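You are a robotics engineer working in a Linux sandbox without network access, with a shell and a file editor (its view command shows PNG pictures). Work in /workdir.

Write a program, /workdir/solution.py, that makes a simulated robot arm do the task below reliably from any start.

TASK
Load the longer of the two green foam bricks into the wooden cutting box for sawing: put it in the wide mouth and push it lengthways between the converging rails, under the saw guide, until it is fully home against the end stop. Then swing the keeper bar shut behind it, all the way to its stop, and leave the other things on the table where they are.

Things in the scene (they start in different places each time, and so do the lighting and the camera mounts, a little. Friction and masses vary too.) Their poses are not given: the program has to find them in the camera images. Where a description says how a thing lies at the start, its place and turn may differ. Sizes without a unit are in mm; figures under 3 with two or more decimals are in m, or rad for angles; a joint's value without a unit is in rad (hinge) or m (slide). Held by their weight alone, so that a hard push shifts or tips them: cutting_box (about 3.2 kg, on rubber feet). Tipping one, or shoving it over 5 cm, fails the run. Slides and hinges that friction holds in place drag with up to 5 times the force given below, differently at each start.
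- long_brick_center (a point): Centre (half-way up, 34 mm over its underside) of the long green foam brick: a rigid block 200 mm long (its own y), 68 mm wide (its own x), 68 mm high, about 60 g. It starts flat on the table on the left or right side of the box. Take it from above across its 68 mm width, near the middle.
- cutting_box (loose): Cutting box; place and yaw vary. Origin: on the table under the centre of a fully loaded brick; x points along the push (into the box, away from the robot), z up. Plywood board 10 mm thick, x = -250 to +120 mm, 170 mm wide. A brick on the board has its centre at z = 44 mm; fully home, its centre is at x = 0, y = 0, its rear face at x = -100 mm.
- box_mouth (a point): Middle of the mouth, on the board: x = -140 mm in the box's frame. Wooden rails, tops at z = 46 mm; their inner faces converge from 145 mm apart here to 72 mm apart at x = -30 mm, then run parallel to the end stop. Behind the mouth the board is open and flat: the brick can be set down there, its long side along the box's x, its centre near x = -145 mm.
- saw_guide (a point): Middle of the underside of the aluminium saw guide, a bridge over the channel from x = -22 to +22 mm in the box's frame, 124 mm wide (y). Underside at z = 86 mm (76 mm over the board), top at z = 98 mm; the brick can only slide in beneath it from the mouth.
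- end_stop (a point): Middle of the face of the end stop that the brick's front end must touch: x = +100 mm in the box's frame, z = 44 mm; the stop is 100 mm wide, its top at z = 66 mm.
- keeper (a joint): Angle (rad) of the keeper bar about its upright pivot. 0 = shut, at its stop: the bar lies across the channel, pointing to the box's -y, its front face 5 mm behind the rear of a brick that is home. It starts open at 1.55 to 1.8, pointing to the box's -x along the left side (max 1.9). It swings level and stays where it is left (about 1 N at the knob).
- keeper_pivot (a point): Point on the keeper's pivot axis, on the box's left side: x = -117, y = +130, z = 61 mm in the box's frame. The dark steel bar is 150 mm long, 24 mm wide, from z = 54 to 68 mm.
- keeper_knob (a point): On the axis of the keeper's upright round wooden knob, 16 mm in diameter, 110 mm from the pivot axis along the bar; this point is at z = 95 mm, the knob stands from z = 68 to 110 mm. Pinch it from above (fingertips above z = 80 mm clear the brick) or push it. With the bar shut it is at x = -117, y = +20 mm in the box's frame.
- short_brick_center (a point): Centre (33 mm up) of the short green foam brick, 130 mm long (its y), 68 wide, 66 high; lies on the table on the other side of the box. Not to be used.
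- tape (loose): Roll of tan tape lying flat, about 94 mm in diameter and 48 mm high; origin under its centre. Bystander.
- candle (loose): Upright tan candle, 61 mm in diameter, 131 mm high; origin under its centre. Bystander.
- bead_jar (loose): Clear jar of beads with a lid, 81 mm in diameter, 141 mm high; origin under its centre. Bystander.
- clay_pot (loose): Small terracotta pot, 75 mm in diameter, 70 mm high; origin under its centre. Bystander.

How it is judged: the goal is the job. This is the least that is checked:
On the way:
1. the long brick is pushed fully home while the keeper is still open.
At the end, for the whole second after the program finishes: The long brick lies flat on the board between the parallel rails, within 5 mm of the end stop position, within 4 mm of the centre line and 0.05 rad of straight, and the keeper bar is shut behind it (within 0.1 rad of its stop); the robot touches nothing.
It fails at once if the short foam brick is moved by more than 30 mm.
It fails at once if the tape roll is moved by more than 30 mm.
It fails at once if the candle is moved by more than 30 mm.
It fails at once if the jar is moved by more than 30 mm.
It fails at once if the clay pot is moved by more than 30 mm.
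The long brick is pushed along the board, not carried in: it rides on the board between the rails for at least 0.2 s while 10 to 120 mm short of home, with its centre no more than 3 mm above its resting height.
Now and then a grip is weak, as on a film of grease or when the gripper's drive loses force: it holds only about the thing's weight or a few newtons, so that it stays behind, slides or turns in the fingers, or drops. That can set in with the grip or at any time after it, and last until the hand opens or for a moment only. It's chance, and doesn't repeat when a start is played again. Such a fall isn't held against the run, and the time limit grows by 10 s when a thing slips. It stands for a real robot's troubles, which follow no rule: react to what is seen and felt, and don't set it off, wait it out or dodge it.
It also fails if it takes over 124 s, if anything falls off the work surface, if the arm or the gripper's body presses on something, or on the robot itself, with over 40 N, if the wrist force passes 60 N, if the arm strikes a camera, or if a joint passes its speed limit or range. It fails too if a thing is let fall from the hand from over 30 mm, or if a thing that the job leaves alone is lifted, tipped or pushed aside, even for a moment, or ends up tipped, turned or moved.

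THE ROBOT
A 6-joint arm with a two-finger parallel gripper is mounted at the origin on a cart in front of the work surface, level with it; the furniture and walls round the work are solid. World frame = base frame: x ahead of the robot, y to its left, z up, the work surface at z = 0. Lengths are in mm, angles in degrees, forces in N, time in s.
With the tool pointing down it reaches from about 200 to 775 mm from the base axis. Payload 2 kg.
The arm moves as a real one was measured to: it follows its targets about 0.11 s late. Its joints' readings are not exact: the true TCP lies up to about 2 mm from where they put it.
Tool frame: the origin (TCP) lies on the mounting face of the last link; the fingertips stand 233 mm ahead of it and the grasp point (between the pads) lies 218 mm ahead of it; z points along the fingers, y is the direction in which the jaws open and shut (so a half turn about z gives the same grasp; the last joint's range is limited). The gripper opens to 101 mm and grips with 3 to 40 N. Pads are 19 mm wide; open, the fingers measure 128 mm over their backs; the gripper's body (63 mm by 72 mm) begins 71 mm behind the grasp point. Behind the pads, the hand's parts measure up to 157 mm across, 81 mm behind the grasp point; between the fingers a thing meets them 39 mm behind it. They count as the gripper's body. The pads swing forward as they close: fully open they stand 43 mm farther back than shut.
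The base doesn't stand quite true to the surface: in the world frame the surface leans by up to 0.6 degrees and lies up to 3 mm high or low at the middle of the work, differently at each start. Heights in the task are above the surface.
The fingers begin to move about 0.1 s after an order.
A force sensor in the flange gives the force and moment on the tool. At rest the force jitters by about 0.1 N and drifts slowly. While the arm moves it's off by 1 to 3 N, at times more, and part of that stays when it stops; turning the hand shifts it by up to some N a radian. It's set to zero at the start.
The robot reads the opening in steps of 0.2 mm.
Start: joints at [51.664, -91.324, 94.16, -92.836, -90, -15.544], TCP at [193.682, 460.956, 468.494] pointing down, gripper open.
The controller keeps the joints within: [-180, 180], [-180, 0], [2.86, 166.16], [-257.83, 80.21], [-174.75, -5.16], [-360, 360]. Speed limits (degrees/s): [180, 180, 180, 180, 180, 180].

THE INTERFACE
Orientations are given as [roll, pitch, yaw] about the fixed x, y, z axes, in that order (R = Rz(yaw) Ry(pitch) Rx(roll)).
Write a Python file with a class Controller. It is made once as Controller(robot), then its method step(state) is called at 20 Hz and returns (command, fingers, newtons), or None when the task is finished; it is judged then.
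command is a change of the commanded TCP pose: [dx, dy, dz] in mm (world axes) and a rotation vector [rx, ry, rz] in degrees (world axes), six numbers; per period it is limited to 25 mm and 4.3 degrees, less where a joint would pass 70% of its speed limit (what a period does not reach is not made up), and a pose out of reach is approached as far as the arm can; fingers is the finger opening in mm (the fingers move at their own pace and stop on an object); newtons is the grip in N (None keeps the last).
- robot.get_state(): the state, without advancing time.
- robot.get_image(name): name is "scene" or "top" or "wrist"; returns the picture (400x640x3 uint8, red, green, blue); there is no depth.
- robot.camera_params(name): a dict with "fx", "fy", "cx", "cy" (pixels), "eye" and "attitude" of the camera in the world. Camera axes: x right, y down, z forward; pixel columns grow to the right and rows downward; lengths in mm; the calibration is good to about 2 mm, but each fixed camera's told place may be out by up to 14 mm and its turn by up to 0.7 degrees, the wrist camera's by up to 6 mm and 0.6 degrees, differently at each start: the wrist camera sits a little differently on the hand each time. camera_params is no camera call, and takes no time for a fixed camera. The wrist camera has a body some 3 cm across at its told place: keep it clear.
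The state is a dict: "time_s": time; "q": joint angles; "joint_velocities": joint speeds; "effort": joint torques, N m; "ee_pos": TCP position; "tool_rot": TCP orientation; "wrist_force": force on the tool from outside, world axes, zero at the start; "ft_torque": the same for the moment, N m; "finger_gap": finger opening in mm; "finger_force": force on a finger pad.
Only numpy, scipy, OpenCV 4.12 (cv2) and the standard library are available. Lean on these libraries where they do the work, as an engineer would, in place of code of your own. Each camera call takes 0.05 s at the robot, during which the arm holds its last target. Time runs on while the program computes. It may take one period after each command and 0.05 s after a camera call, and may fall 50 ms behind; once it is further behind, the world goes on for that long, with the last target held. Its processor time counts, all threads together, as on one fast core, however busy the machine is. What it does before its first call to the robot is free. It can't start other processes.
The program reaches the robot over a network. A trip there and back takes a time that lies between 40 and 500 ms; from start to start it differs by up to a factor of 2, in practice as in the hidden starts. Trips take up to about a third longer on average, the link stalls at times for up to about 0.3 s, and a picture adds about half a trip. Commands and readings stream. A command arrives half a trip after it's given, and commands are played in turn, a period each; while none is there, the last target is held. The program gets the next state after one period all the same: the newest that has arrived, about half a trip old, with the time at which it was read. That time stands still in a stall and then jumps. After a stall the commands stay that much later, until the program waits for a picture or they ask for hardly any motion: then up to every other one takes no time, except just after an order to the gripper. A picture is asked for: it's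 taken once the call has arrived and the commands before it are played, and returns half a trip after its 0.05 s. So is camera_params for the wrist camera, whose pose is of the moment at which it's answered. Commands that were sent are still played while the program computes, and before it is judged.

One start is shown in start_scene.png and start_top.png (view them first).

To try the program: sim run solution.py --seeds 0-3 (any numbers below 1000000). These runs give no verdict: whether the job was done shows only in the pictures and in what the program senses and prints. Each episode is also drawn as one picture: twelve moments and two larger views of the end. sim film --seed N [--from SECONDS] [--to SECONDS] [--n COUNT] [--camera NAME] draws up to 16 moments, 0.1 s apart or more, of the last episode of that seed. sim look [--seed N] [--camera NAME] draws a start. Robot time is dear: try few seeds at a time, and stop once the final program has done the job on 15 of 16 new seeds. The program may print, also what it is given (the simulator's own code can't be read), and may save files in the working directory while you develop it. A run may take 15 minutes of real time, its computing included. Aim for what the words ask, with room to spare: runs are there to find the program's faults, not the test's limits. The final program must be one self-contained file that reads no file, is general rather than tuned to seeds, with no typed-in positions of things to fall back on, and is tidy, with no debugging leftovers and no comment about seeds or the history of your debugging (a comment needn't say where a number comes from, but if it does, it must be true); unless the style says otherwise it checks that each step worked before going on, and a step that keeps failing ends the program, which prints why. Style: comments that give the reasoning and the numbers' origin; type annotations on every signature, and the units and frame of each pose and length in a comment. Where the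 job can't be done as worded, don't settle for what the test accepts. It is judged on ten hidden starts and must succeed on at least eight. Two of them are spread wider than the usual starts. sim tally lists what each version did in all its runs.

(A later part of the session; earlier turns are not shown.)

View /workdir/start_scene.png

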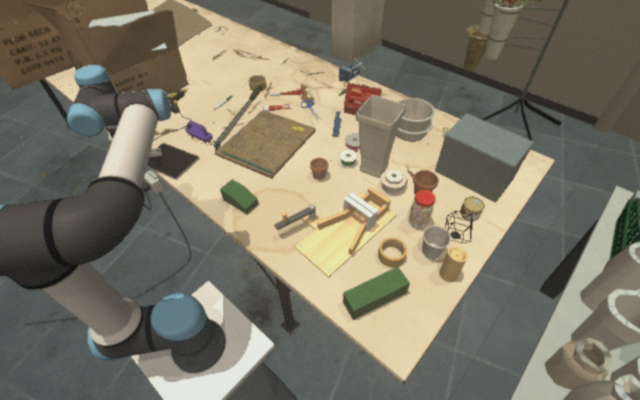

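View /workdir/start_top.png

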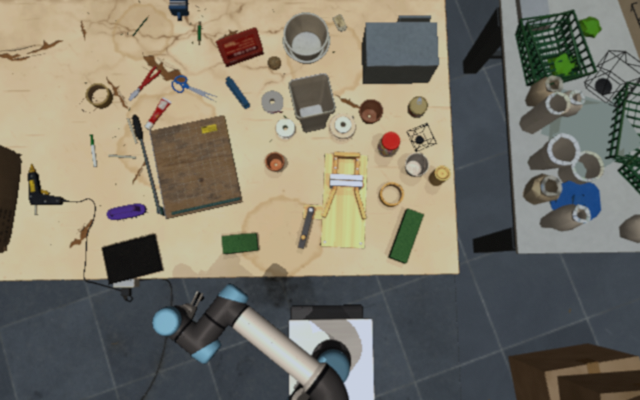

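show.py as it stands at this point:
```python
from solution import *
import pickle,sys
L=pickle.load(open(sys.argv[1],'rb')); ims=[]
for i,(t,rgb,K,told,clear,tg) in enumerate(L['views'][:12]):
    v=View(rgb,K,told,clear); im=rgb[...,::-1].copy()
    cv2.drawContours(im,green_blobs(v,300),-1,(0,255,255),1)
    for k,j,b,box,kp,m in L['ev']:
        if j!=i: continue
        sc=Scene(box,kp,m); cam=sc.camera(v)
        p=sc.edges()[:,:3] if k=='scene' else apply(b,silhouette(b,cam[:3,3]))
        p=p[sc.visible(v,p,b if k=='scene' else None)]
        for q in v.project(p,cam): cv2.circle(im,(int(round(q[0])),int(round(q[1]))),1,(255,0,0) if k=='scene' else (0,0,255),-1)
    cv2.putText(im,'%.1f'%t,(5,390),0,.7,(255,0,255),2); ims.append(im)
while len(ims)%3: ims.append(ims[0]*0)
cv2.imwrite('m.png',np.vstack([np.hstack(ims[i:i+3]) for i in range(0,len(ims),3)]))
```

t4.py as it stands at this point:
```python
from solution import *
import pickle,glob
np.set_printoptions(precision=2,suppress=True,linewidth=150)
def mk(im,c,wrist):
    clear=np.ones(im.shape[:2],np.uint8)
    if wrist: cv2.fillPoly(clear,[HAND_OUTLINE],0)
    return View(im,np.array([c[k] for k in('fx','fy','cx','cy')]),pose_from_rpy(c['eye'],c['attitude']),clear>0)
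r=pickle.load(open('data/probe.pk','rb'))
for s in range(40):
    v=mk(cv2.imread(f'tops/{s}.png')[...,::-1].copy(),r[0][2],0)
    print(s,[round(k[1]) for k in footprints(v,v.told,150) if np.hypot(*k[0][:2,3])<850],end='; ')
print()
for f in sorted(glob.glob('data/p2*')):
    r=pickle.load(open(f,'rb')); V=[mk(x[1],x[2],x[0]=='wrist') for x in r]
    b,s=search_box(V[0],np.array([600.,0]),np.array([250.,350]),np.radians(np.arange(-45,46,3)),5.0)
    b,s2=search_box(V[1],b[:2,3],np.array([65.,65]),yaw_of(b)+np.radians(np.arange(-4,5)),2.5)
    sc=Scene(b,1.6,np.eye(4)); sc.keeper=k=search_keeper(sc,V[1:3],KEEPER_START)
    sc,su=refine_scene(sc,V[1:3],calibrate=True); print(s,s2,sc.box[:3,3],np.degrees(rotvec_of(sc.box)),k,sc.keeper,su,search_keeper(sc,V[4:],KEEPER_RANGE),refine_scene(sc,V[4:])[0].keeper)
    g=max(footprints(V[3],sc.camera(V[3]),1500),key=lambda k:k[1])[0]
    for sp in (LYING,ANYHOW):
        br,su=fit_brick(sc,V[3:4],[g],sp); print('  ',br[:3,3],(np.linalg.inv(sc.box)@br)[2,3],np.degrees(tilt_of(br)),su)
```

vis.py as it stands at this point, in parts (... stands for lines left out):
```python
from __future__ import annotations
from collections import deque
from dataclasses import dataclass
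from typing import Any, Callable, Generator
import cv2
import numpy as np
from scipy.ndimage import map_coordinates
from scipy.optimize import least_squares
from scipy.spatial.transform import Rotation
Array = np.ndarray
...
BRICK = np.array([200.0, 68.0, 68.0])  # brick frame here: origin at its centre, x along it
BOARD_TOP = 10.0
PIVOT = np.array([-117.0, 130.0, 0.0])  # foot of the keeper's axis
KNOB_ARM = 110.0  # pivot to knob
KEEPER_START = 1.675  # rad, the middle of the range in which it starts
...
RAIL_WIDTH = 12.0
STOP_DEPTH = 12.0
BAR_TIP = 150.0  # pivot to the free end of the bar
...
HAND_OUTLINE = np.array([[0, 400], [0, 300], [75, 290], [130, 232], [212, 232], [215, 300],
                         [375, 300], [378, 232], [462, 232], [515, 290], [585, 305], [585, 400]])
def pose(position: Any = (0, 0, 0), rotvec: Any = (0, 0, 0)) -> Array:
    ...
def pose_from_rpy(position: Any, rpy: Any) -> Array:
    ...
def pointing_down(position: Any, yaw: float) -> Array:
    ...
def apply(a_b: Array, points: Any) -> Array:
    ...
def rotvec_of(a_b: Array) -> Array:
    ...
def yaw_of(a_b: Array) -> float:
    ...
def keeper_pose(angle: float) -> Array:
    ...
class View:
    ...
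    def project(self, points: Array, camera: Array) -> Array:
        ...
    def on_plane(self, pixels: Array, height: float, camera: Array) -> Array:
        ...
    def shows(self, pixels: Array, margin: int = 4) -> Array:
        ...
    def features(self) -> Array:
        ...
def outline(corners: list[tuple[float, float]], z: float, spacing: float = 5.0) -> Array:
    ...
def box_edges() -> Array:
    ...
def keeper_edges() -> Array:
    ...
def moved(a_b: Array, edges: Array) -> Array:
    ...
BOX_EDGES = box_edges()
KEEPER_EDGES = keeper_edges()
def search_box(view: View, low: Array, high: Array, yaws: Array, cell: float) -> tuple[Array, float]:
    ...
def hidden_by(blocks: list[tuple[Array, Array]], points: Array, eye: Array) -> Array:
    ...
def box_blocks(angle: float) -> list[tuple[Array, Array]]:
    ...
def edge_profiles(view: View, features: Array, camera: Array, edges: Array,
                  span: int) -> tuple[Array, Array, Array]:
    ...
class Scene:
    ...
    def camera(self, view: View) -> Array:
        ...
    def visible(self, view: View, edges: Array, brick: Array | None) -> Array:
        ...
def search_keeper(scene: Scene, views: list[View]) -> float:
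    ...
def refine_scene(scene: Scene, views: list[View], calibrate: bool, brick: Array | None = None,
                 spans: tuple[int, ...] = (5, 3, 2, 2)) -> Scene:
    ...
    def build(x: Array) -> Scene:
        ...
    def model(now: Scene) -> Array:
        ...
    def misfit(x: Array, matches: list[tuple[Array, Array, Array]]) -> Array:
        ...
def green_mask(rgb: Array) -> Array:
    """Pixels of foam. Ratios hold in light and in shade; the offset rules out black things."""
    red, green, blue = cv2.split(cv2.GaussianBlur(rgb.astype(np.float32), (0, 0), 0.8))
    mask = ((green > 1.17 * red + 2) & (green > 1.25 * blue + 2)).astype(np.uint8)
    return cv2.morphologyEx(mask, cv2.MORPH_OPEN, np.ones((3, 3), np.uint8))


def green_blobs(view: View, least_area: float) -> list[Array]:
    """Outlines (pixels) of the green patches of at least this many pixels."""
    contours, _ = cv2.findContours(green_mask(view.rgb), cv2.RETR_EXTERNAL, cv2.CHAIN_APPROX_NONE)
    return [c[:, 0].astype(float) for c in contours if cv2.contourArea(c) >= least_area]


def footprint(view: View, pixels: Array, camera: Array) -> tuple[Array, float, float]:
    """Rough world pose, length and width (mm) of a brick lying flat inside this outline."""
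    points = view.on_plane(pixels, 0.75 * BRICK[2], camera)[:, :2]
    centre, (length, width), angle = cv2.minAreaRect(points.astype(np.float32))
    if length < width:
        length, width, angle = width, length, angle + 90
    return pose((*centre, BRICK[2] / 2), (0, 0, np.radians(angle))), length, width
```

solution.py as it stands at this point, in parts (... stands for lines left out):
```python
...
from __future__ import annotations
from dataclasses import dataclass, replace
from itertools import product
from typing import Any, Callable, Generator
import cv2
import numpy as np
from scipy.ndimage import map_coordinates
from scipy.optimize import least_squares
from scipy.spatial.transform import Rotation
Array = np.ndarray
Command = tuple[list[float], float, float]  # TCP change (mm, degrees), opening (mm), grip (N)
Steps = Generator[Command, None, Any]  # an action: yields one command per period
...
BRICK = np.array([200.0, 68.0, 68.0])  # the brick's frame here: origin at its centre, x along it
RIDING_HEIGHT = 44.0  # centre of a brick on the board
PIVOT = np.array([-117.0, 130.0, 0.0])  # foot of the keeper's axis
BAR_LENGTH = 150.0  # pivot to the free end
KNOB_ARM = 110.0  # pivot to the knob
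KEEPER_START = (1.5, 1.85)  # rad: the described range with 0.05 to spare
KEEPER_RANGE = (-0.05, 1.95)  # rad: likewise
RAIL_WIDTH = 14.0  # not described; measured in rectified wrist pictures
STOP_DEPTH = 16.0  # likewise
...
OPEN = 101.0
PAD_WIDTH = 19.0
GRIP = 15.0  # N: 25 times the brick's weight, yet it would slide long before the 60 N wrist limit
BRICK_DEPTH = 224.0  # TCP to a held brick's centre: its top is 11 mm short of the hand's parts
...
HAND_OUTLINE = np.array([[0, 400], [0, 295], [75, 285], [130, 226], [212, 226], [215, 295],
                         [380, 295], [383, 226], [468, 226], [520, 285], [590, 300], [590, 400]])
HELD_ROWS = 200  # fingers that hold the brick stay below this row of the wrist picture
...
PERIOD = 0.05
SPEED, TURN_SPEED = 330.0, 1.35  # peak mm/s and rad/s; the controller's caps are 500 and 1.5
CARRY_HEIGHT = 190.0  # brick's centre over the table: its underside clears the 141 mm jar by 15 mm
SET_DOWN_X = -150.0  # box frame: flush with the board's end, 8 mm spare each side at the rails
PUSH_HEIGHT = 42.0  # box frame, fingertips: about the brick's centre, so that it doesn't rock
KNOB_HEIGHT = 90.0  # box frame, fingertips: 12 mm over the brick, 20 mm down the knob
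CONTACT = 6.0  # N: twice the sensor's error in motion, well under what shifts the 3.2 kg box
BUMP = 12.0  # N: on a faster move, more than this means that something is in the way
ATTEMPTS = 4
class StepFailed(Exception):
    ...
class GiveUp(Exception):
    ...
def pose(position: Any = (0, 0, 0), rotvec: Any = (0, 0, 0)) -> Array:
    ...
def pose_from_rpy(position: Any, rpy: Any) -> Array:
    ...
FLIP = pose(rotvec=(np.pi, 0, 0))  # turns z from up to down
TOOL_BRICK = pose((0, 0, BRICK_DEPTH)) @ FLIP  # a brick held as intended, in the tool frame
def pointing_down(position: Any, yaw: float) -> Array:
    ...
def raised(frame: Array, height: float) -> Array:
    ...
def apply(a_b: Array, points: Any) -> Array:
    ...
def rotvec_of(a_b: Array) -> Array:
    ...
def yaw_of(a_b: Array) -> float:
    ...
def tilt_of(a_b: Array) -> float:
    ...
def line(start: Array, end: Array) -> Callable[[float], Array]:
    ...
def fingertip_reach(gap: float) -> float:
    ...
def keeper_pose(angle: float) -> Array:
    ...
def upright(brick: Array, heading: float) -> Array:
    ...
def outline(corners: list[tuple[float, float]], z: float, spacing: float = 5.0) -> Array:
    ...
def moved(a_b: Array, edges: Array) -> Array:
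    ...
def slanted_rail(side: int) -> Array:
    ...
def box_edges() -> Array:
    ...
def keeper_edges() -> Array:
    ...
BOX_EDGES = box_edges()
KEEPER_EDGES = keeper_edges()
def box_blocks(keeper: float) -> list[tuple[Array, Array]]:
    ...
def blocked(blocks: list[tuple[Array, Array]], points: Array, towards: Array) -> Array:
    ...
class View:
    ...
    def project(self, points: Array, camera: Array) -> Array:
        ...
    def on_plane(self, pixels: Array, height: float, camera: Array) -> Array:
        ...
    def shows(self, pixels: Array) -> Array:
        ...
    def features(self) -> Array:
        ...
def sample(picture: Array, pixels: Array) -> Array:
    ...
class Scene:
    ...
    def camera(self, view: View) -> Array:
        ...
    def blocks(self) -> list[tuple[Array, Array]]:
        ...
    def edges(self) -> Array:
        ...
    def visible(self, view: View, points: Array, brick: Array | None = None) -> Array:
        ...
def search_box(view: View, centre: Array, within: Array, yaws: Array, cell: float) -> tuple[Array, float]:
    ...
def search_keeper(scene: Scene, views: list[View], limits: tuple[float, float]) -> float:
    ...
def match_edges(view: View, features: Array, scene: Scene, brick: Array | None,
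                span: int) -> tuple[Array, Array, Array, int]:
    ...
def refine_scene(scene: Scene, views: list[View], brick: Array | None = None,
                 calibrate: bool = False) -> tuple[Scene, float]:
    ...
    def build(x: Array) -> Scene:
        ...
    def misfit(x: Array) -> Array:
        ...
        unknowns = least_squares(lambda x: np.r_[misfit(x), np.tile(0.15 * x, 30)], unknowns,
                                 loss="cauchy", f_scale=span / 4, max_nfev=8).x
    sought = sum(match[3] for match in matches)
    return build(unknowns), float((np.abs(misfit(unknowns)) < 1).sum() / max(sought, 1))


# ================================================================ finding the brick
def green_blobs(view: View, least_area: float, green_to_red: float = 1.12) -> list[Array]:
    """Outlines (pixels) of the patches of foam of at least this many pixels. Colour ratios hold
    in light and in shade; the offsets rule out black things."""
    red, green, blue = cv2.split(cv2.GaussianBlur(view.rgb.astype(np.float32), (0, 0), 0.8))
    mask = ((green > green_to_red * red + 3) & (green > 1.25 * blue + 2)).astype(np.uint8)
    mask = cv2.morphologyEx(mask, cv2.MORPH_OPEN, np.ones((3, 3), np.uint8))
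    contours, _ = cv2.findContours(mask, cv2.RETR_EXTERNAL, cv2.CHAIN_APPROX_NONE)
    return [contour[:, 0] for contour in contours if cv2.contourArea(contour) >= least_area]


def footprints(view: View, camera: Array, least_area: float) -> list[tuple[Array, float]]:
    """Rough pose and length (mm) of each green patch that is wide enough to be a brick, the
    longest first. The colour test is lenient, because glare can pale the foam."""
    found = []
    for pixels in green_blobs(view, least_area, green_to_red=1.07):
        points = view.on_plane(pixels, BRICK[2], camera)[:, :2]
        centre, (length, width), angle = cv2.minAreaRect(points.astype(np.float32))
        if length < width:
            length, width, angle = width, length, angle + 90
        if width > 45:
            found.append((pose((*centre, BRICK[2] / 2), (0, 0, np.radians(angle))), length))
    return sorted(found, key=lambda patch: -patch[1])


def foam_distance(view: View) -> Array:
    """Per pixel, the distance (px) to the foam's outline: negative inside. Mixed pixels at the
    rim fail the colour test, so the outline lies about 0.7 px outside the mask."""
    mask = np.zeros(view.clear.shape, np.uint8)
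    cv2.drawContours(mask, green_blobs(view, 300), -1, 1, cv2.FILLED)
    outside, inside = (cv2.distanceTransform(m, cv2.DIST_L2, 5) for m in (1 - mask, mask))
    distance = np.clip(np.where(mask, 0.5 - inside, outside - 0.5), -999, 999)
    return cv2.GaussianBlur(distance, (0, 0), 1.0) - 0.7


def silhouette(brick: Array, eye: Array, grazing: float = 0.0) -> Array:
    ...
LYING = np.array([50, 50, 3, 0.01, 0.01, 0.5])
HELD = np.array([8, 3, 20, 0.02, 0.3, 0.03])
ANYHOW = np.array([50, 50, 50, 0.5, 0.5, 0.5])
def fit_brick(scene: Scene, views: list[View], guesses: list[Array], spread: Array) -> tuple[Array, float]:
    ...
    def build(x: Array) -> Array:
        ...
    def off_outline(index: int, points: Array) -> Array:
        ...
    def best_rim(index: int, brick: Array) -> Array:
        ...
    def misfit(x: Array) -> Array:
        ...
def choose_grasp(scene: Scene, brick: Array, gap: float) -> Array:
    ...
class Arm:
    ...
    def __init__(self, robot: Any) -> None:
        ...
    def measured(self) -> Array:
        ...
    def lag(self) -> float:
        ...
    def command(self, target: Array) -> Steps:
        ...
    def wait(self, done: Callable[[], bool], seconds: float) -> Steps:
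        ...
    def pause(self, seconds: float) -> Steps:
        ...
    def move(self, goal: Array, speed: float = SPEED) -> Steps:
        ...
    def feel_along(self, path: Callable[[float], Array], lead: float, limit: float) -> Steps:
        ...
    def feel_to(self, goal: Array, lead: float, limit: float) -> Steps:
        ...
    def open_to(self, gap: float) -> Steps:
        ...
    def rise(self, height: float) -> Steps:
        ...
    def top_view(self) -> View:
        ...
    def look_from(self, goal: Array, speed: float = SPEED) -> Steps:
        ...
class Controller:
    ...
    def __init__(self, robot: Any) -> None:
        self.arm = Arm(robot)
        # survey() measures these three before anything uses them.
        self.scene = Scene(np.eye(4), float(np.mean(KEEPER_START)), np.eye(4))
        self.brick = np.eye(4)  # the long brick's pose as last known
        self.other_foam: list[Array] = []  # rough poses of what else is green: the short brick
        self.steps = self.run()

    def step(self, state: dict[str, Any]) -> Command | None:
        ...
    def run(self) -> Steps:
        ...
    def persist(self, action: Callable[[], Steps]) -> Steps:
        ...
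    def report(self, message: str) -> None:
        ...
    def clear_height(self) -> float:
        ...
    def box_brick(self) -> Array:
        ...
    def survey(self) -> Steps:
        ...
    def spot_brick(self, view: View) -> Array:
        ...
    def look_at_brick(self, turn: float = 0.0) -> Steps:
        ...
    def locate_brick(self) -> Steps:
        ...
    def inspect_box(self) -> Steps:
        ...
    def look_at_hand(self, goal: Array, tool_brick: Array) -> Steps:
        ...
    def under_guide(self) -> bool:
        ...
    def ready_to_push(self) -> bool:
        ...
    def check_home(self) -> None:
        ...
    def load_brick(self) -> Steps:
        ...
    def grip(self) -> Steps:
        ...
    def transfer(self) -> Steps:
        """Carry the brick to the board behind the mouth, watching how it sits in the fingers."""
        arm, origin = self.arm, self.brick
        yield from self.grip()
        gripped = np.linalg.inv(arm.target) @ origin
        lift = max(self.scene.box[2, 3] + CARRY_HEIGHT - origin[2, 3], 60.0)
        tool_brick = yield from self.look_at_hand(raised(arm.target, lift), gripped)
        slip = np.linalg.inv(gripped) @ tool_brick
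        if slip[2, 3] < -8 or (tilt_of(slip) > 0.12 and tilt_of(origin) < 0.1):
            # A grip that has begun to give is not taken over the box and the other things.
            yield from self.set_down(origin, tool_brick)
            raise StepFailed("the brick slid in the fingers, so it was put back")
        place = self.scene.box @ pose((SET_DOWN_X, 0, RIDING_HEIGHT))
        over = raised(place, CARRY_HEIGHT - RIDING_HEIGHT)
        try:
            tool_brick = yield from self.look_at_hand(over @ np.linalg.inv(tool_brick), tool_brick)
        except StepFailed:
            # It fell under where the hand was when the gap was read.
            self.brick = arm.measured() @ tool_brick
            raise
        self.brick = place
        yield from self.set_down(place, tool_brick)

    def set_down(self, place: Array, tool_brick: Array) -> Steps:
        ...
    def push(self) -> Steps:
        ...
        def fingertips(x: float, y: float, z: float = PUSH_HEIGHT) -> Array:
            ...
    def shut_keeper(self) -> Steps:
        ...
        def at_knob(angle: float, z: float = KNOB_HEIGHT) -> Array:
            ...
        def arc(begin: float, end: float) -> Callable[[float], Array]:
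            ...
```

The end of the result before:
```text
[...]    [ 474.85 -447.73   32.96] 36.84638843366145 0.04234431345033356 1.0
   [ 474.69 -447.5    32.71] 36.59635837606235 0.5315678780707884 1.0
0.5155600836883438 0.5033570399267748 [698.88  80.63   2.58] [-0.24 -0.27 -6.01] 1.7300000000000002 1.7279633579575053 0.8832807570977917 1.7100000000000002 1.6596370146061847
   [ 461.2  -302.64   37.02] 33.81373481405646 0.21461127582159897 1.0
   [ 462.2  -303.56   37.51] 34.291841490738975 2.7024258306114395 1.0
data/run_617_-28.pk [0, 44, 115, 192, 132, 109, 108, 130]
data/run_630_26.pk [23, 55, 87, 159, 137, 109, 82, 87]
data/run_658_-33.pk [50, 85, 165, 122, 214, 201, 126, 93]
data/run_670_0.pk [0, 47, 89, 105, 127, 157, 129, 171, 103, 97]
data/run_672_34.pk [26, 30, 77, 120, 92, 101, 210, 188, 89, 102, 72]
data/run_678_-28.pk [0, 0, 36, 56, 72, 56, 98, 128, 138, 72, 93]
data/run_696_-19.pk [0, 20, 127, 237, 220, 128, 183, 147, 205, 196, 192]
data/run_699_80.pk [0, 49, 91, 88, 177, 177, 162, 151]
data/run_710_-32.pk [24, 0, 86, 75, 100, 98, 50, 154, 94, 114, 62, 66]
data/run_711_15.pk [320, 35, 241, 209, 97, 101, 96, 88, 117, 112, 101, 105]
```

```bash
cd /workdir; cat > lean_tail.py <<'E'

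_sd=Controller.set_down; _F={'sd':0,'push':0}
def _set(self,place,tb):
    if not _F['sd']:
        _F['sd']=1; goal=place@LEAN@np.linalg.inv(tb); a=self.arm
        yield from a.move(raised(goal,110)); yield from a.move(goal,100)
        yield from a.open_to(88); yield from a.rise(self.clear_height()); return
    yield from _sd(self,place,tb)
Controller.set_down=_set
_ft=Arm.feel_to
def _f(self,goal,lead,limit):
    if lead==14.0 and not _F['push']:
        _F['push']=1; yield from _ft(self,line(self.target,goal)(0.7),lead,limit); return True
    return (yield from _ft(self,goal,lead,limit))
Arm.feel_to=_f
E
leanrun(){ (cat solution.py dbg_tail.py; echo "LEAN=$2"; cat lean_tail.py) > lean.py; sim run lean.py --seeds $1 | grep -v "feel.*-> 0"; }
leanrun 13 "pose((-20,-35,45),(0,0,-0.35))"; leanrun 19 "pose((-25,75,68),(0,0,-1.2))"
```

```text
seed 13: ran (98.29 s, 1.58 s of it while the program computed)
  peaks (forces smoothed over 0.04 s; joint_speed as a share of its limit): {'wrist_N': 14.82, 'joint_speed': 0.46}
  printed:
       scene d [-0.   0.9  0.4] [ 0.39  0.19 -0.36] k 1.61 1.583 sup 0.9 [-2.  -1.3 -0.1]
      7.7 s  box at x 698, y 3 mm; 90% of its edges match
       fit 1 50.0 d [-0.1 -0.2  0.5] [-0.1 -0.1 -0.1] sup 1.0
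       fit 1 8.0 d [-0.2 -0.1  1.8] [ 0.1  0.4 -0.1] sup 1.0
       fit 1 8.0 d [ 0.5  0.1 -2.4] [ 0.1 -1.   0.1] sup 1.0
       fit 1 50.0 d [-33.3 -17.4   0.8] [  0.1   0.1 -15.8] sup 0.89
       scene d [ 0.4  1.9 -0. ] [0.   0.   0.04] k 1.58 1.571 sup 0.85
     25.2 s  brick at x -183.7, y -19.2 mm in the box; keeper at 1.571 rad
     25.2 s  failed: the brick doesn't lie straight behind the mouth
       fit 1 50.0 d [ 6.4 -3.2  9.4] [-0.1 -0.  -1.8] sup 0.56
       fit 2 50.0 d [-0.5 -0.8  7. ] [-11.7  -8.7   1.2] sup 0.98
       fit 1 8.0 d [ 0.  -0.1  1.8] [-0.2 -0.6  0.3] sup 1.0
       fit 1 8.0 d [ 0.1 -0.2 -0.5] [-0.1 -0.3  0.2] sup 1.0
       feel 43.4-45.9 lead 1.5 -> 1 [1.1 1.4 7.4]
       fit 1 50.0 d [ 1.5  0.9 -3.7] [ 0.   0.3 -0.1] sup 1.0
       scene d [ 0.2 -0.2 -0. ] [ 0.    0.   -0.01] k 1.56 1.572 sup 0.87
     49.0 s  brick at x -148.6, y 1.1 mm in the box; keeper at 1.572 rad
       fit 1 50.0 d [ 2.8  2.  -4.3] [ 0.  -0.2 -0. ] sup 1.0
       scene d [-0.1  0.1  0. ] [ 0.    0.   -0.02] k 1.57 1.571 sup 0.86
     61.6 s  brick at x -52.2, y 1.9 mm in the box; keeper at 1.571 rad
     61.6 s  failed: the brick is not home
       fit 1 50.0 d [-0.3 -0.  -1.6] [-0.  -0.2  0. ] sup 1.0
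       scene d [-0.1 -0.  -0. ] [-0.  0.  0.] k 1.57 1.571 sup 0.87
     63.0 s  brick at x -52.4, y 1.9 mm in the box; keeper at 1.571 rad
       feel 70.7-74.7 lead 1.2 -> 1 [-5.6  2.   6.1]
       fit 1 50.0 d [ 2.8  1.5 -1.9] [ 0.  -0.1  0. ] sup 1.0
       scene d [0. 0. 0.] [0.   0.   0.01] k 1.57 1.571 sup 0.85
     77.6 s  brick at x 0.2, y 1.4 mm in the box; keeper at 1.571 rad
       feel 89.3-93.1 lead 1.2 -> 1 [-9.5 -0.6  4.9]
       fit 1 50.0 d [-0.5 -0.2 -0.8] [ 0.  -0.  -0.1] sup 1.0
       scene d [ 0.1 -0.1 -0. ] [ 0.    0.   -0.02] k 0.0 -0.0 sup 0.91
     96.7 s  brick at x -0.4, y 1.3 mm in the box; keeper at -0.000 rad
     96.7 s  done: the brick is home and the keeper is shut
    data/run_697_3.pk
seed 13 drawn, picture: /workdir/pics/film_15_13.png
1 run
seed 19: ran (93.22 s, 2.11 s of it while the program computed)
  peaks (forces smoothed over 0.04 s; joint_speed as a share of its limit): {'wrist_N': 14.8, 'joint_speed': 0.45}
  printed:
       scene d [ 0.4  1.  -0.5] [ 0.56 -0.37  0.84] k 1.67 1.713 sup 0.93 [ 3.4 -2.3 -1.4]
      7.1 s  box at x 684, y 101 mm; 93% of its edges match
       fit 1 50.0 d [ 0.2  0.7 -0.8] [-0.1  0.4 -0.3] sup 0.86
       fit 2 50.0 d [-0.3  1.1 -1.6] [2.  0.8 0.1] sup 0.86
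       fit 1 8.0 d [ 3.4 -0.4 -8.1] [-0.  -7.1 -0.2] sup 0.89
     23.4 s  failed: the brick slid in the fingers, so it was put back
       fit 1 50.0 d [-0.6  0.2 -0.5] [-0.1  0.3 -0.2] sup 0.89
       fit 2 50.0 d [-0.1 -0.6 -0.6] [-1.2  0.6 -0. ] sup 0.92
       fit 1 8.0 d [ 1.5 -0.3 -0.9] [ 0.2 -1.1 -0.1] sup 1.0
       fit 1 8.0 d [ 0.1 -0.  -0.8] [ 0.1 -0.5  0. ] sup 0.94
       feel 43.8-45.9 lead 1.5 -> 1 [-0.4 -0.2  5.5]
       fit 1 50.0 d [ 0.9  1.8 -1.6] [-0.1  0.1  0.2] sup 0.94
       scene d [0.3 1.2 0. ] [-0.    0.    0.04] k 1.71 1.706 sup 0.85
     48.7 s  brick at x -149.4, y 0.8 mm in the box; keeper at 1.706 rad
       fit 1 50.0 d [ 2.   0.6 -1.3] [-0.  -0.1 -0.2] sup 0.89
       scene d [ 0.  -0.1  0. ] [-0. -0. -0.] k 1.7 1.706 sup 0.85
     59.8 s  brick at x -53.3, y 0.7 mm in the box; keeper at 1.706 rad
     59.8 s  failed: the brick is not home
       fit 1 50.0 d [-0.1 -0.1 -0.6] [-0.  -0.1  0. ] sup 0.89
       scene d [ 0.1 -0.1 -0. ] [-0.    0.   -0.02] k 1.7 1.705 sup 0.85
     61.1 s  brick at x -53.5, y 0.7 mm in the box; keeper at 1.705 rad
       feel 67.5-71.1 lead 1.2 -> 1 [-9.  -0.2  6.5]
       fit 1 50.0 d [ 2.1  0.1 -0.5] [-0.  -0.  -0.7] sup 1.0
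       scene d [-0.   0.1  0. ] [-0.   -0.    0.04] k 1.7 1.705 sup 0.85
     73.8 s  brick at x -0.1, y 0.0 mm in the box; keeper at 1.705 rad
       feel 84.9-88.3 lead 1.2 -> 1 [-9.7  0.9  4.8]
       fit 1 50.0 d [-0.5  0.5 -0.2] [ 0.  -0.   0.5] sup 1.0
       scene d [ 0.  -0.1  0. ] [-0.   -0.   -0.04] k 0.0 0.0 sup 0.94
     91.7 s  brick at x -0.6, y 0.6 mm in the box; keeper at 0.000 rad
     91.7 s  done: the brick is home and the keeper is shut
    data/run_684_100.pk
seed 19 drawn, picture: /workdir/pics/film_16_19.png
1 run
```

```bash
cd /workdir; python3 show.py data/run_684_100.pk
```

View /workdir/m.png

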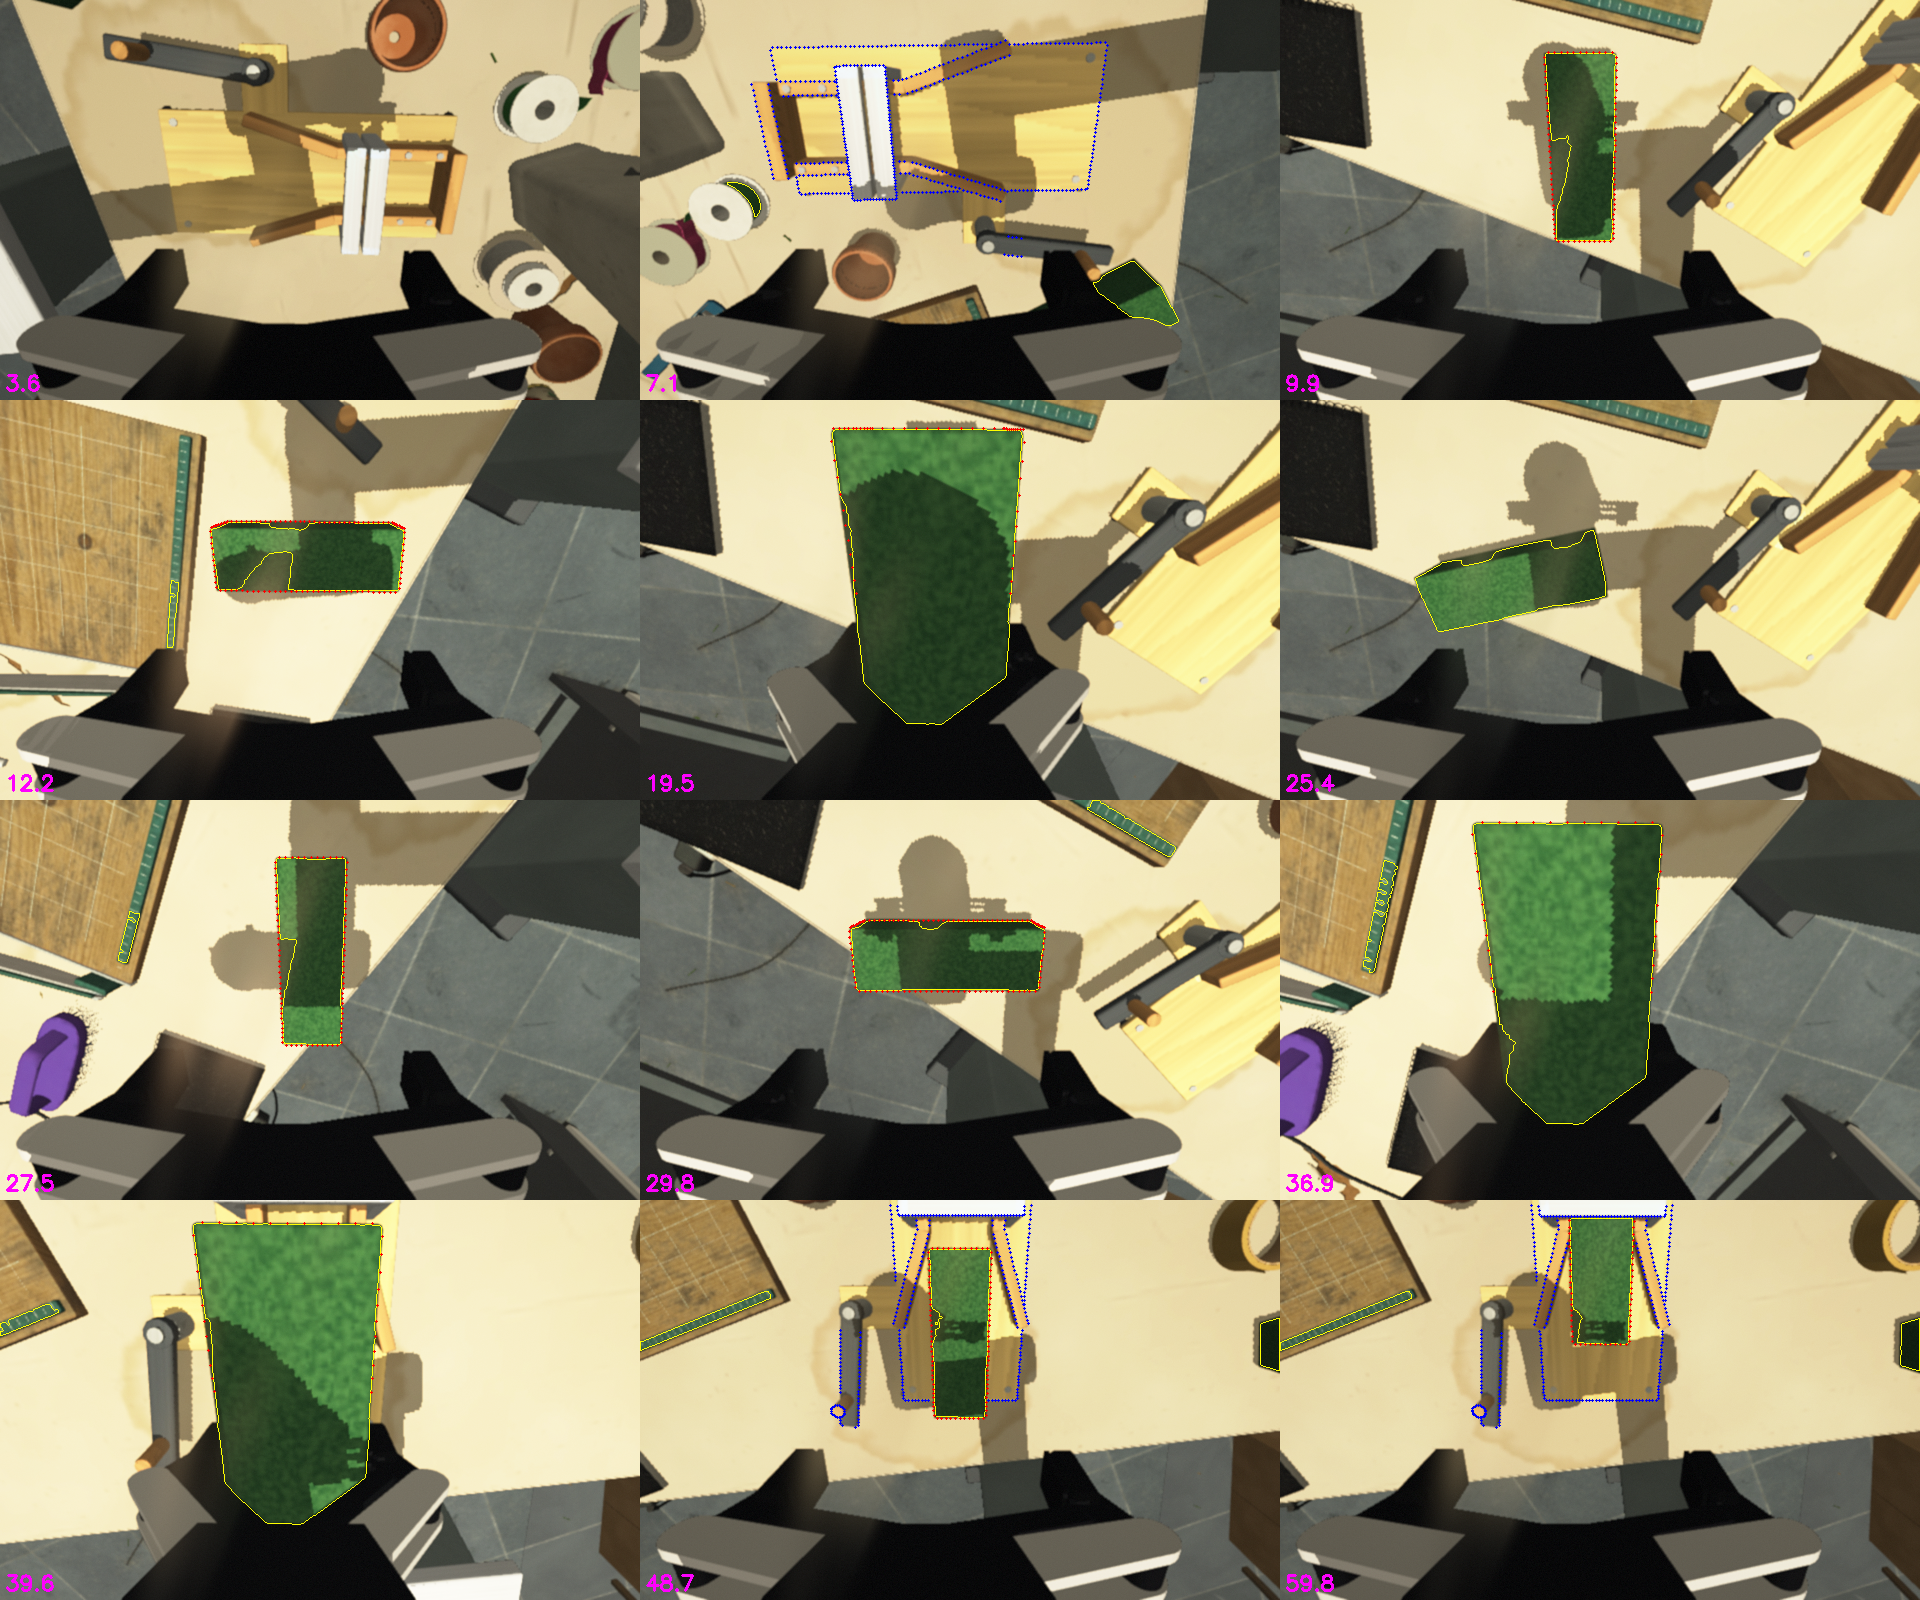

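```bash
cd /workdir; cp solution.py old.py; python3 - <<'E'
import pickle,cv2,numpy as np
L=pickle.load(open('data/run_684_100.pk','rb'))
im=cv2.GaussianBlur(L['views'][3][1].astype(np.float32),(0,0),.8)
print(im[178,225:330:10].round()); print(im[290,120:260:15].round())
s=open('solution.py').read()
def rep(a,b):
    global s
    assert s.count(a)==1,a
    s=s.replace(a,b)
a=s.index('def green_blobs'); b=s.index('def footprints')
s=s[:a]+'''def green_blobs(view: View, least_area: float) -> list[Array]:
    """Outlines (pixels) of the patches of foam of at least this many pixels. Colour ratios hold in
    light and in shade; the offsets rule out black things. Glare or a smudge on the lens can pale
    a part of a brick, but a brick is convex, so the hull mends such bites."""
    red, green, blue = cv2.split(cv2.GaussianBlur(view.rgb.astype(np.float32), (0, 0), 0.8))
    mask = ((green > 1.07 * red + 2) & (green > 1.25 * blue + 2)).astype(np.uint8)
    mask = cv2.morphologyEx(mask, cv2.MORPH_OPEN, np.ones((5, 5), np.uint8))
    contours, _ = cv2.findContours(mask, cv2.RETR_EXTERNAL, cv2.CHAIN_APPROX_SIMPLE)
    return [cv2.convexHull(contour)[:, 0] for contour in contours if cv2.contourArea(contour) >= least_area]


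'''+s[b:]
rep("    longest first. The colour test is lenient, because glare can pale the foam.","    longest first.")
rep("green_blobs(view, least_area, green_to_red=1.07)","green_blobs(view, least_area)")
rep('''    """Per pixel, the distance (px) to the foam's outline: negative inside. Mixed pixels at the
    rim fail the colour test, so the outline lies about 0.7 px outside the mask."""''','''    """Per pixel, the distance (px) to the foam's outline: negative inside."""''')
rep("(0, 0), 1.0) - 0.7","(0, 0), 1.0)")
rep('''    cv2.drawContours(mask, green_blobs(view, 300), -1, 1, cv2.FILLED)
''','''    for hull in green_blobs(view, 300):
        cv2.fillConvexPoly(mask, hull, 1)
''')
open('solution.py','w').write(s)
E
cat > t6.py <<'E'
import solution as N, old as O, numpy as np, cv2, glob, pickle
np.set_printoptions(precision=1,suppress=True,linewidth=170)
rng=np.random.default_rng(0)
def smudge(rgb,k):
    y,x=np.mgrid[:400,:640]; c=rng.uniform((230,20),(410,240)); a=rng.uniform(0,np.pi)
    u=(x-c[0])*np.cos(a)+(y-c[1])*np.sin(a); v=-(x-c[0])*np.sin(a)+(y-c[1])*np.cos(a)
    m=(k*np.exp(-u**2/2/70**2-v**2/2/22**2))[...,None]
    return (rgb*(1-m)+m*np.array([230,190,150])).astype(np.uint8)
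res={}
for f in sorted(glob.glob('data/run*')):
    if '696_-19' in f: continue
    L=pickle.load(open(f,'rb')); seen=set()
    for k,j,b,box,kp,m in L['ev']:
        if k!='brick' or j in seen: continue
        seen.add(j); t,rgb,K,told,clear,tg=L['views'][j]; held=not clear[250,320]
        if N.tilt_of(b)>0.2: continue
        for name,M in (('old',O),('new',N)):
            sc=M.Scene(box,kp,m)
            if held: g=tg@M.TOOL_BRICK
            else:
                bb=np.linalg.inv(box)@b; g=box@N.pose((*bb[:2,3],44 if abs(bb[1,3])<85 else 34),(0,0,N.yaw_of(bb)))
            for kk in (0,.2,.35):
                rng=np.random.default_rng(j+len(res.get((name,held,kk),[])))
                r,s=M.fit_brick(sc,[M.View(smudge(rgb,kk),K,told,clear)],[g],M.HELD if held else M.LYING)
                d=np.linalg.inv(g)@r; res.setdefault((name,held,kk),[]).append([*d[:3,3],*np.degrees(N.rotvec_of(d)),s])
                if '684_100' in f and kk==0 and held: print(name,t,np.array(res[name,held,kk][-1]))
for k in sorted(res):
    r=np.array(res[k]); print(k,len(r),'med',np.median(r[:,:6],0),'p95',np.percentile(abs(r[:,:6]),95,axis=0),'sup',np.round(np.percentile(r[:,6],[0,5,50])*100))
E
python3 t6.py; python3 t4.py
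```

```text
[[50. 72. 40.]
 [50. 68. 39.]
 [65. 78. 46.]
 [84. 91. 57.]
 [96. 97. 63.]
 [95. 97. 62.]
 [83. 91. 57.]
 [54. 73. 42.]
 [39. 62. 34.]
 [34. 60. 32.]
 [40. 68. 36.]]
[[ 14.  14.  14.]
 [ 13.  13.  13.]
 [ 27.  24.  20.]
 [ 60.  49.  36.]
 [ 84.  68.  50.]
 [247. 237. 195.]
 [247. 237. 196.]
 [247. 237. 196.]
 [248. 238. 199.]
 [249. 242. 207.]]
old 19.5 [ 0.3 -0.5 -1.5  0.2 -2.4 -0.   0.9]
new 19.5 [-1.3 -0.5  3.1 -0.2  0.3 -0.1  1. ]
old 36.925 [ 1.5 -0.3 -0.9  0.2 -1.1 -0.1  1. ]
new 36.925 [ 0.3 -0.6  1.8  0.3  0.8  0.1  1. ]
old 39.6 [ 1.7 -0.4 -1.8  0.2 -1.7 -0.   0.9]
new 39.6 [ 0.  -0.5  2.7  0.2  1.3  0.1  1. ]
('new', False, 0) 62 med [ 0.1  0.  -1.4 -0.  -0.1  0. ] p95 [0.7 0.8 3.6 0.9 0.4 0.6] sup [ 56.  99. 100.]
('new', False, 0.2) 62 med [ 0.1  0.  -1.8 -0.  -0.1  0. ] p95 [0.7 0.8 4.5 0.9 0.4 0.4] sup [ 55.  97. 100.]
('new', False, 0.35) 62 med [ 0.   0.1 -2.2 -0.  -0.1  0. ] p95 [0.9 0.9 5.1 1.6 0.4 0.7] sup [ 52.  76. 100.]
('new', True, 0) 29 med [-1.2 -0.1  3.9  0.1  2.2  0.1] p95 [2.1 0.6 6.  0.6 3.3 2.7] sup [100. 100. 100.]
('new', True, 0.2) 29 med [-1.2 -0.1  3.9  0.1  2.1  0.1] p95 [2.1 0.6 5.7 0.6 3.3 2.7] sup [100. 100. 100.]
('new', True, 0.35) 29 med [-0.9 -0.1  3.9  0.1  1.9  0.1] p95 [2.2 0.7 5.6 0.6 3.3 2.7] sup [100. 100. 100.]
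('old', False, 0) 62 med [ 0.   0.  -1.3  0.  -0.   0. ] p95 [0.4 0.4 3.8 0.9 0.4 0.1] sup [ 56.  89. 100.]
('old', False, 0.2) 62 med [ 0.   0.  -1.7  0.  -0.  -0. ] p95 [0.6 0.6 4.6 1.2 0.4 0.5] sup [ 56.  82. 100.]
('old', False, 0.35) 62 med [ 0.   0.  -1.7  0.  -0.  -0. ] p95 [1.2 1.2 5.2 1.2 0.4 0.6] sup [ 53.  67. 100.]
('old', True, 0) 29 med [ 0.2 -0.   0.1 -0.  -0.5 -0. ] p95 [1.7 0.5 2.6 0.3 1.7 2.7] sup [ 88.  96. 100.]
('old', True, 0.2) 29 med [ 0.5  0.1 -0.5  0.  -0.6 -0.1] p95 [1.8 0.6 3.8 0.4 2.2 2.7] sup [ 85.  96. 100.]
('old', True, 0.35) 29 med [ 0.3  0.1 -1.   0.  -0.8 -0.1] p95 [2.1 0.6 4.  0.5 2.4 2.6] sup [82. 83. 97.]
0 [197, 133]; 1 [197, 131]; 2 [201, 128]; 3 [197, 127]; 4 [195, 136]; 5 [195, 127]; 6 [198, 123]; 7 [200, 132]; 8 [200, 126]; 9 [194, 123]; 10 [193, 124]; 11 [202, 126]; 12 [196, 128]; 13 [200, 126]; 14 [200, 125]; 15 [201, 124]; 16 [196, 129]; 17 [192, 117]; 18 [196, 122]; 19 [192, 123]; 20 [196, 117]; 21 [195, 120]; 22 [193, 124]; 23 [193, 127]; 24 [201, 128]; 25 [195, 128]; 26 [195, 122]; 27 [197, 131]; 28 [199, 133]; 29 [195, 129]; 30 [195, 123]; 31 [200, 130]; 32 [200, 124]; 33 [201, 134]; 34 [198, 121]; 35 [196, 120]; 36 [198, 130]; 37 [198, 128]; 38 [201, 123]; 39 [193, 124]; 
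0.5705085780977788 0.5675900555653854 [658.66 -33.79   0.74] [ 0.14 -0.55  1.3 ] 1.7100000000000002 1.5752019373914339 0.8976293103448276 1.5500000000000003 1.5770219718509302
   [562.23 282.06  32.48] 31.83774489351705 0.21515197926392207 1.0
   [562.86 282.33  32.33] 31.68183046043744 1.4043016696654744 1.0
0.5347480906842063 0.5555068491227951 [670.78  -2.19  -2.45] [ 0.25  0.17 -5.99] 1.58 1.605207601519647 0.8659898477157361 1.6000000000000003 1.5855080672932502
   [ 474.7  -447.65   33.51] 37.39582243529624 0.2302286138766466 1.0
   [ 474.32 -448.07   33.3 ] 37.19335685079993 1.699854290303245 1.0
0.5155600836883438 0.5033570399267748 [698.88  80.63   2.58] [-0.24 -0.27 -6.01] 1.7300000000000002 1.7279633579575053 0.8832807570977917 1.7100000000000002 1.6596370146061847
   [ 461.11 -302.47   35.96] 32.749225250384896 0.1956633409159567 1.0
   [ 462.05 -303.27   36.44] 33.22127060711869 2.471609065657475 1.0
```

```bash
cd /workdir; python3 - <<'E'
s=open('solution.py').read()
def rep(a,b):
    global s
    assert s.count(a)==1,a
    s=s.replace(a,b)
rep('''light and in shade; the offsets rule out black things. Glare or a smudge on the lens can pale
    a part of a brick, but a brick is convex, so the hull mends such bites."""''','''light and in shade; the offsets rule out black things."""''')
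rep("[cv2.convexHull(contour)[:, 0] for","[contour[:, 0] for")
rep('''    """Per pixel, the distance (px) to the foam's outline: negative inside."""
    mask = np.zeros(view.clear.shape, np.uint8)
    for hull in green_blobs(view, 300):
        cv2.fillConvexPoly(mask, hull, 1)
''','''    """Per pixel, the distance (px) to the foam's outline: negative inside."""
    # Glare or a smudge on the lens can pale a part of the brick. It is convex, so the hull mends
    # such bites; a hull follows the outermost pixels, so it is taken in by one.
    blobs, mask = green_blobs(view, 300), np.zeros(view.clear.shape, np.uint8)
    for blob in blobs:
        cv2.fillConvexPoly(mask, cv2.convexHull(blob), 1)
    mask = cv2.erode(mask, np.ones((3, 3), np.uint8))
    cv2.drawContours(mask, blobs, -1, 1, cv2.FILLED)
''')
rep('''(0, 0), 1.0)
''','''(0, 0), 1.0) - 0.4  # mixed pixels fail the colour test
''')
rep('''        if slip[2, 3] < -8 or (tilt_of(slip) > 0.12 and tilt_of(origin) < 0.1):
            # A grip that has begun to give is not taken over the box and the other things.
''','''        if not self.regripped and (slip[2, 3] < -8 or tilt_of(slip) > 0.15):
            # A grip that has begun to give is renewed before it is taken over the other things.
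            # Once only: if it shows again, the way in which the brick sits is allowed for.
            self.regripped = True
''')
rep('''        self.steps = self.run()
''','''        self.regripped = False
        self.steps = self.run()
''')
open('solution.py','w').write(s)
E
python3 t6.py | grep new; python3 t4.py | tail -9
```

```text
new 19.5 [-0.9 -0.4  1.5 -0.2 -0.4 -0.1  1. ]
new 36.925 [ 1.1 -0.4 -0.   0.1 -0.4 -0.   1. ]
new 39.6 [ 0.7 -0.3  0.4  0.2 -0.1 -0.1  1. ]
('new', False, 0) 62 med [ 0.   0.  -1.6  0.  -0.   0. ] p95 [0.6 0.4 4.2 1.1 0.4 0.2] sup [ 58. 100. 100.]
('new', False, 0.2) 62 med [ 0.   0.  -2.1  0.  -0.   0. ] p95 [0.5 0.6 4.6 1.5 0.5 0.3] sup [ 59.  99. 100.]
('new', False, 0.35) 62 med [ 0.1  0.  -2.4  0.  -0.  -0. ] p95 [1.  1.  6.2 1.6 0.6 0.4] sup [ 58.  74. 100.]
('new', True, 0) 29 med [-0.8 -0.   1.9  0.1  1.   0. ] p95 [1.5 0.4 3.9 0.4 2.1 2.8] sup [100. 100. 100.]
('new', True, 0.2) 29 med [-0.6  0.   1.8  0.1  0.8  0. ] p95 [1.5 0.4 3.8 0.4 2.2 2.8] sup [100. 100. 100.]
('new', True, 0.35) 29 med [-0.5  0.   1.8  0.1  0.8  0. ] p95 [1.6 0.7 4.  0.4 2.5 2.7] sup [100. 100. 100.]
0.5705085780977788 0.5675900555653854 [658.66 -33.79   0.74] [ 0.14 -0.55  1.3 ] 1.7100000000000002 1.5752019373914339 0.8976293103448276 1.5500000000000003 1.5770219718509302
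   [562.09 281.75  33.32] 32.68144927983175 0.32822678002269 1.0
   [562.93 282.06  33.39] 32.7463266993599 1.9556982932362805 1.0
0.5347480906842063 0.5555068491227951 [670.78  -2.19  -2.45] [ 0.25  0.17 -5.99] 1.58 1.605207601519647 0.8659898477157361 1.6000000000000003 1.5855080672932502
   [ 474.23 -447.75   32.63] 36.51559473110928 0.21023015591044789 1.0
   [ 473.89 -447.23   32.27] 36.15004366778285 1.6196605404579467 1.0
0.5155600836883438 0.5033570399267748 [698.88  80.63   2.58] [-0.24 -0.27 -6.01] 1.7300000000000002 1.7279633579575053 0.8832807570977917 1.7100000000000002 1.6596370146061847
   [ 461.25 -302.7    36.6 ] 33.395404671197326 0.19907981303900013 1.0
   [ 462.24 -303.57   37.08] 33.86105426411703 2.6151418811415845 1.0
```

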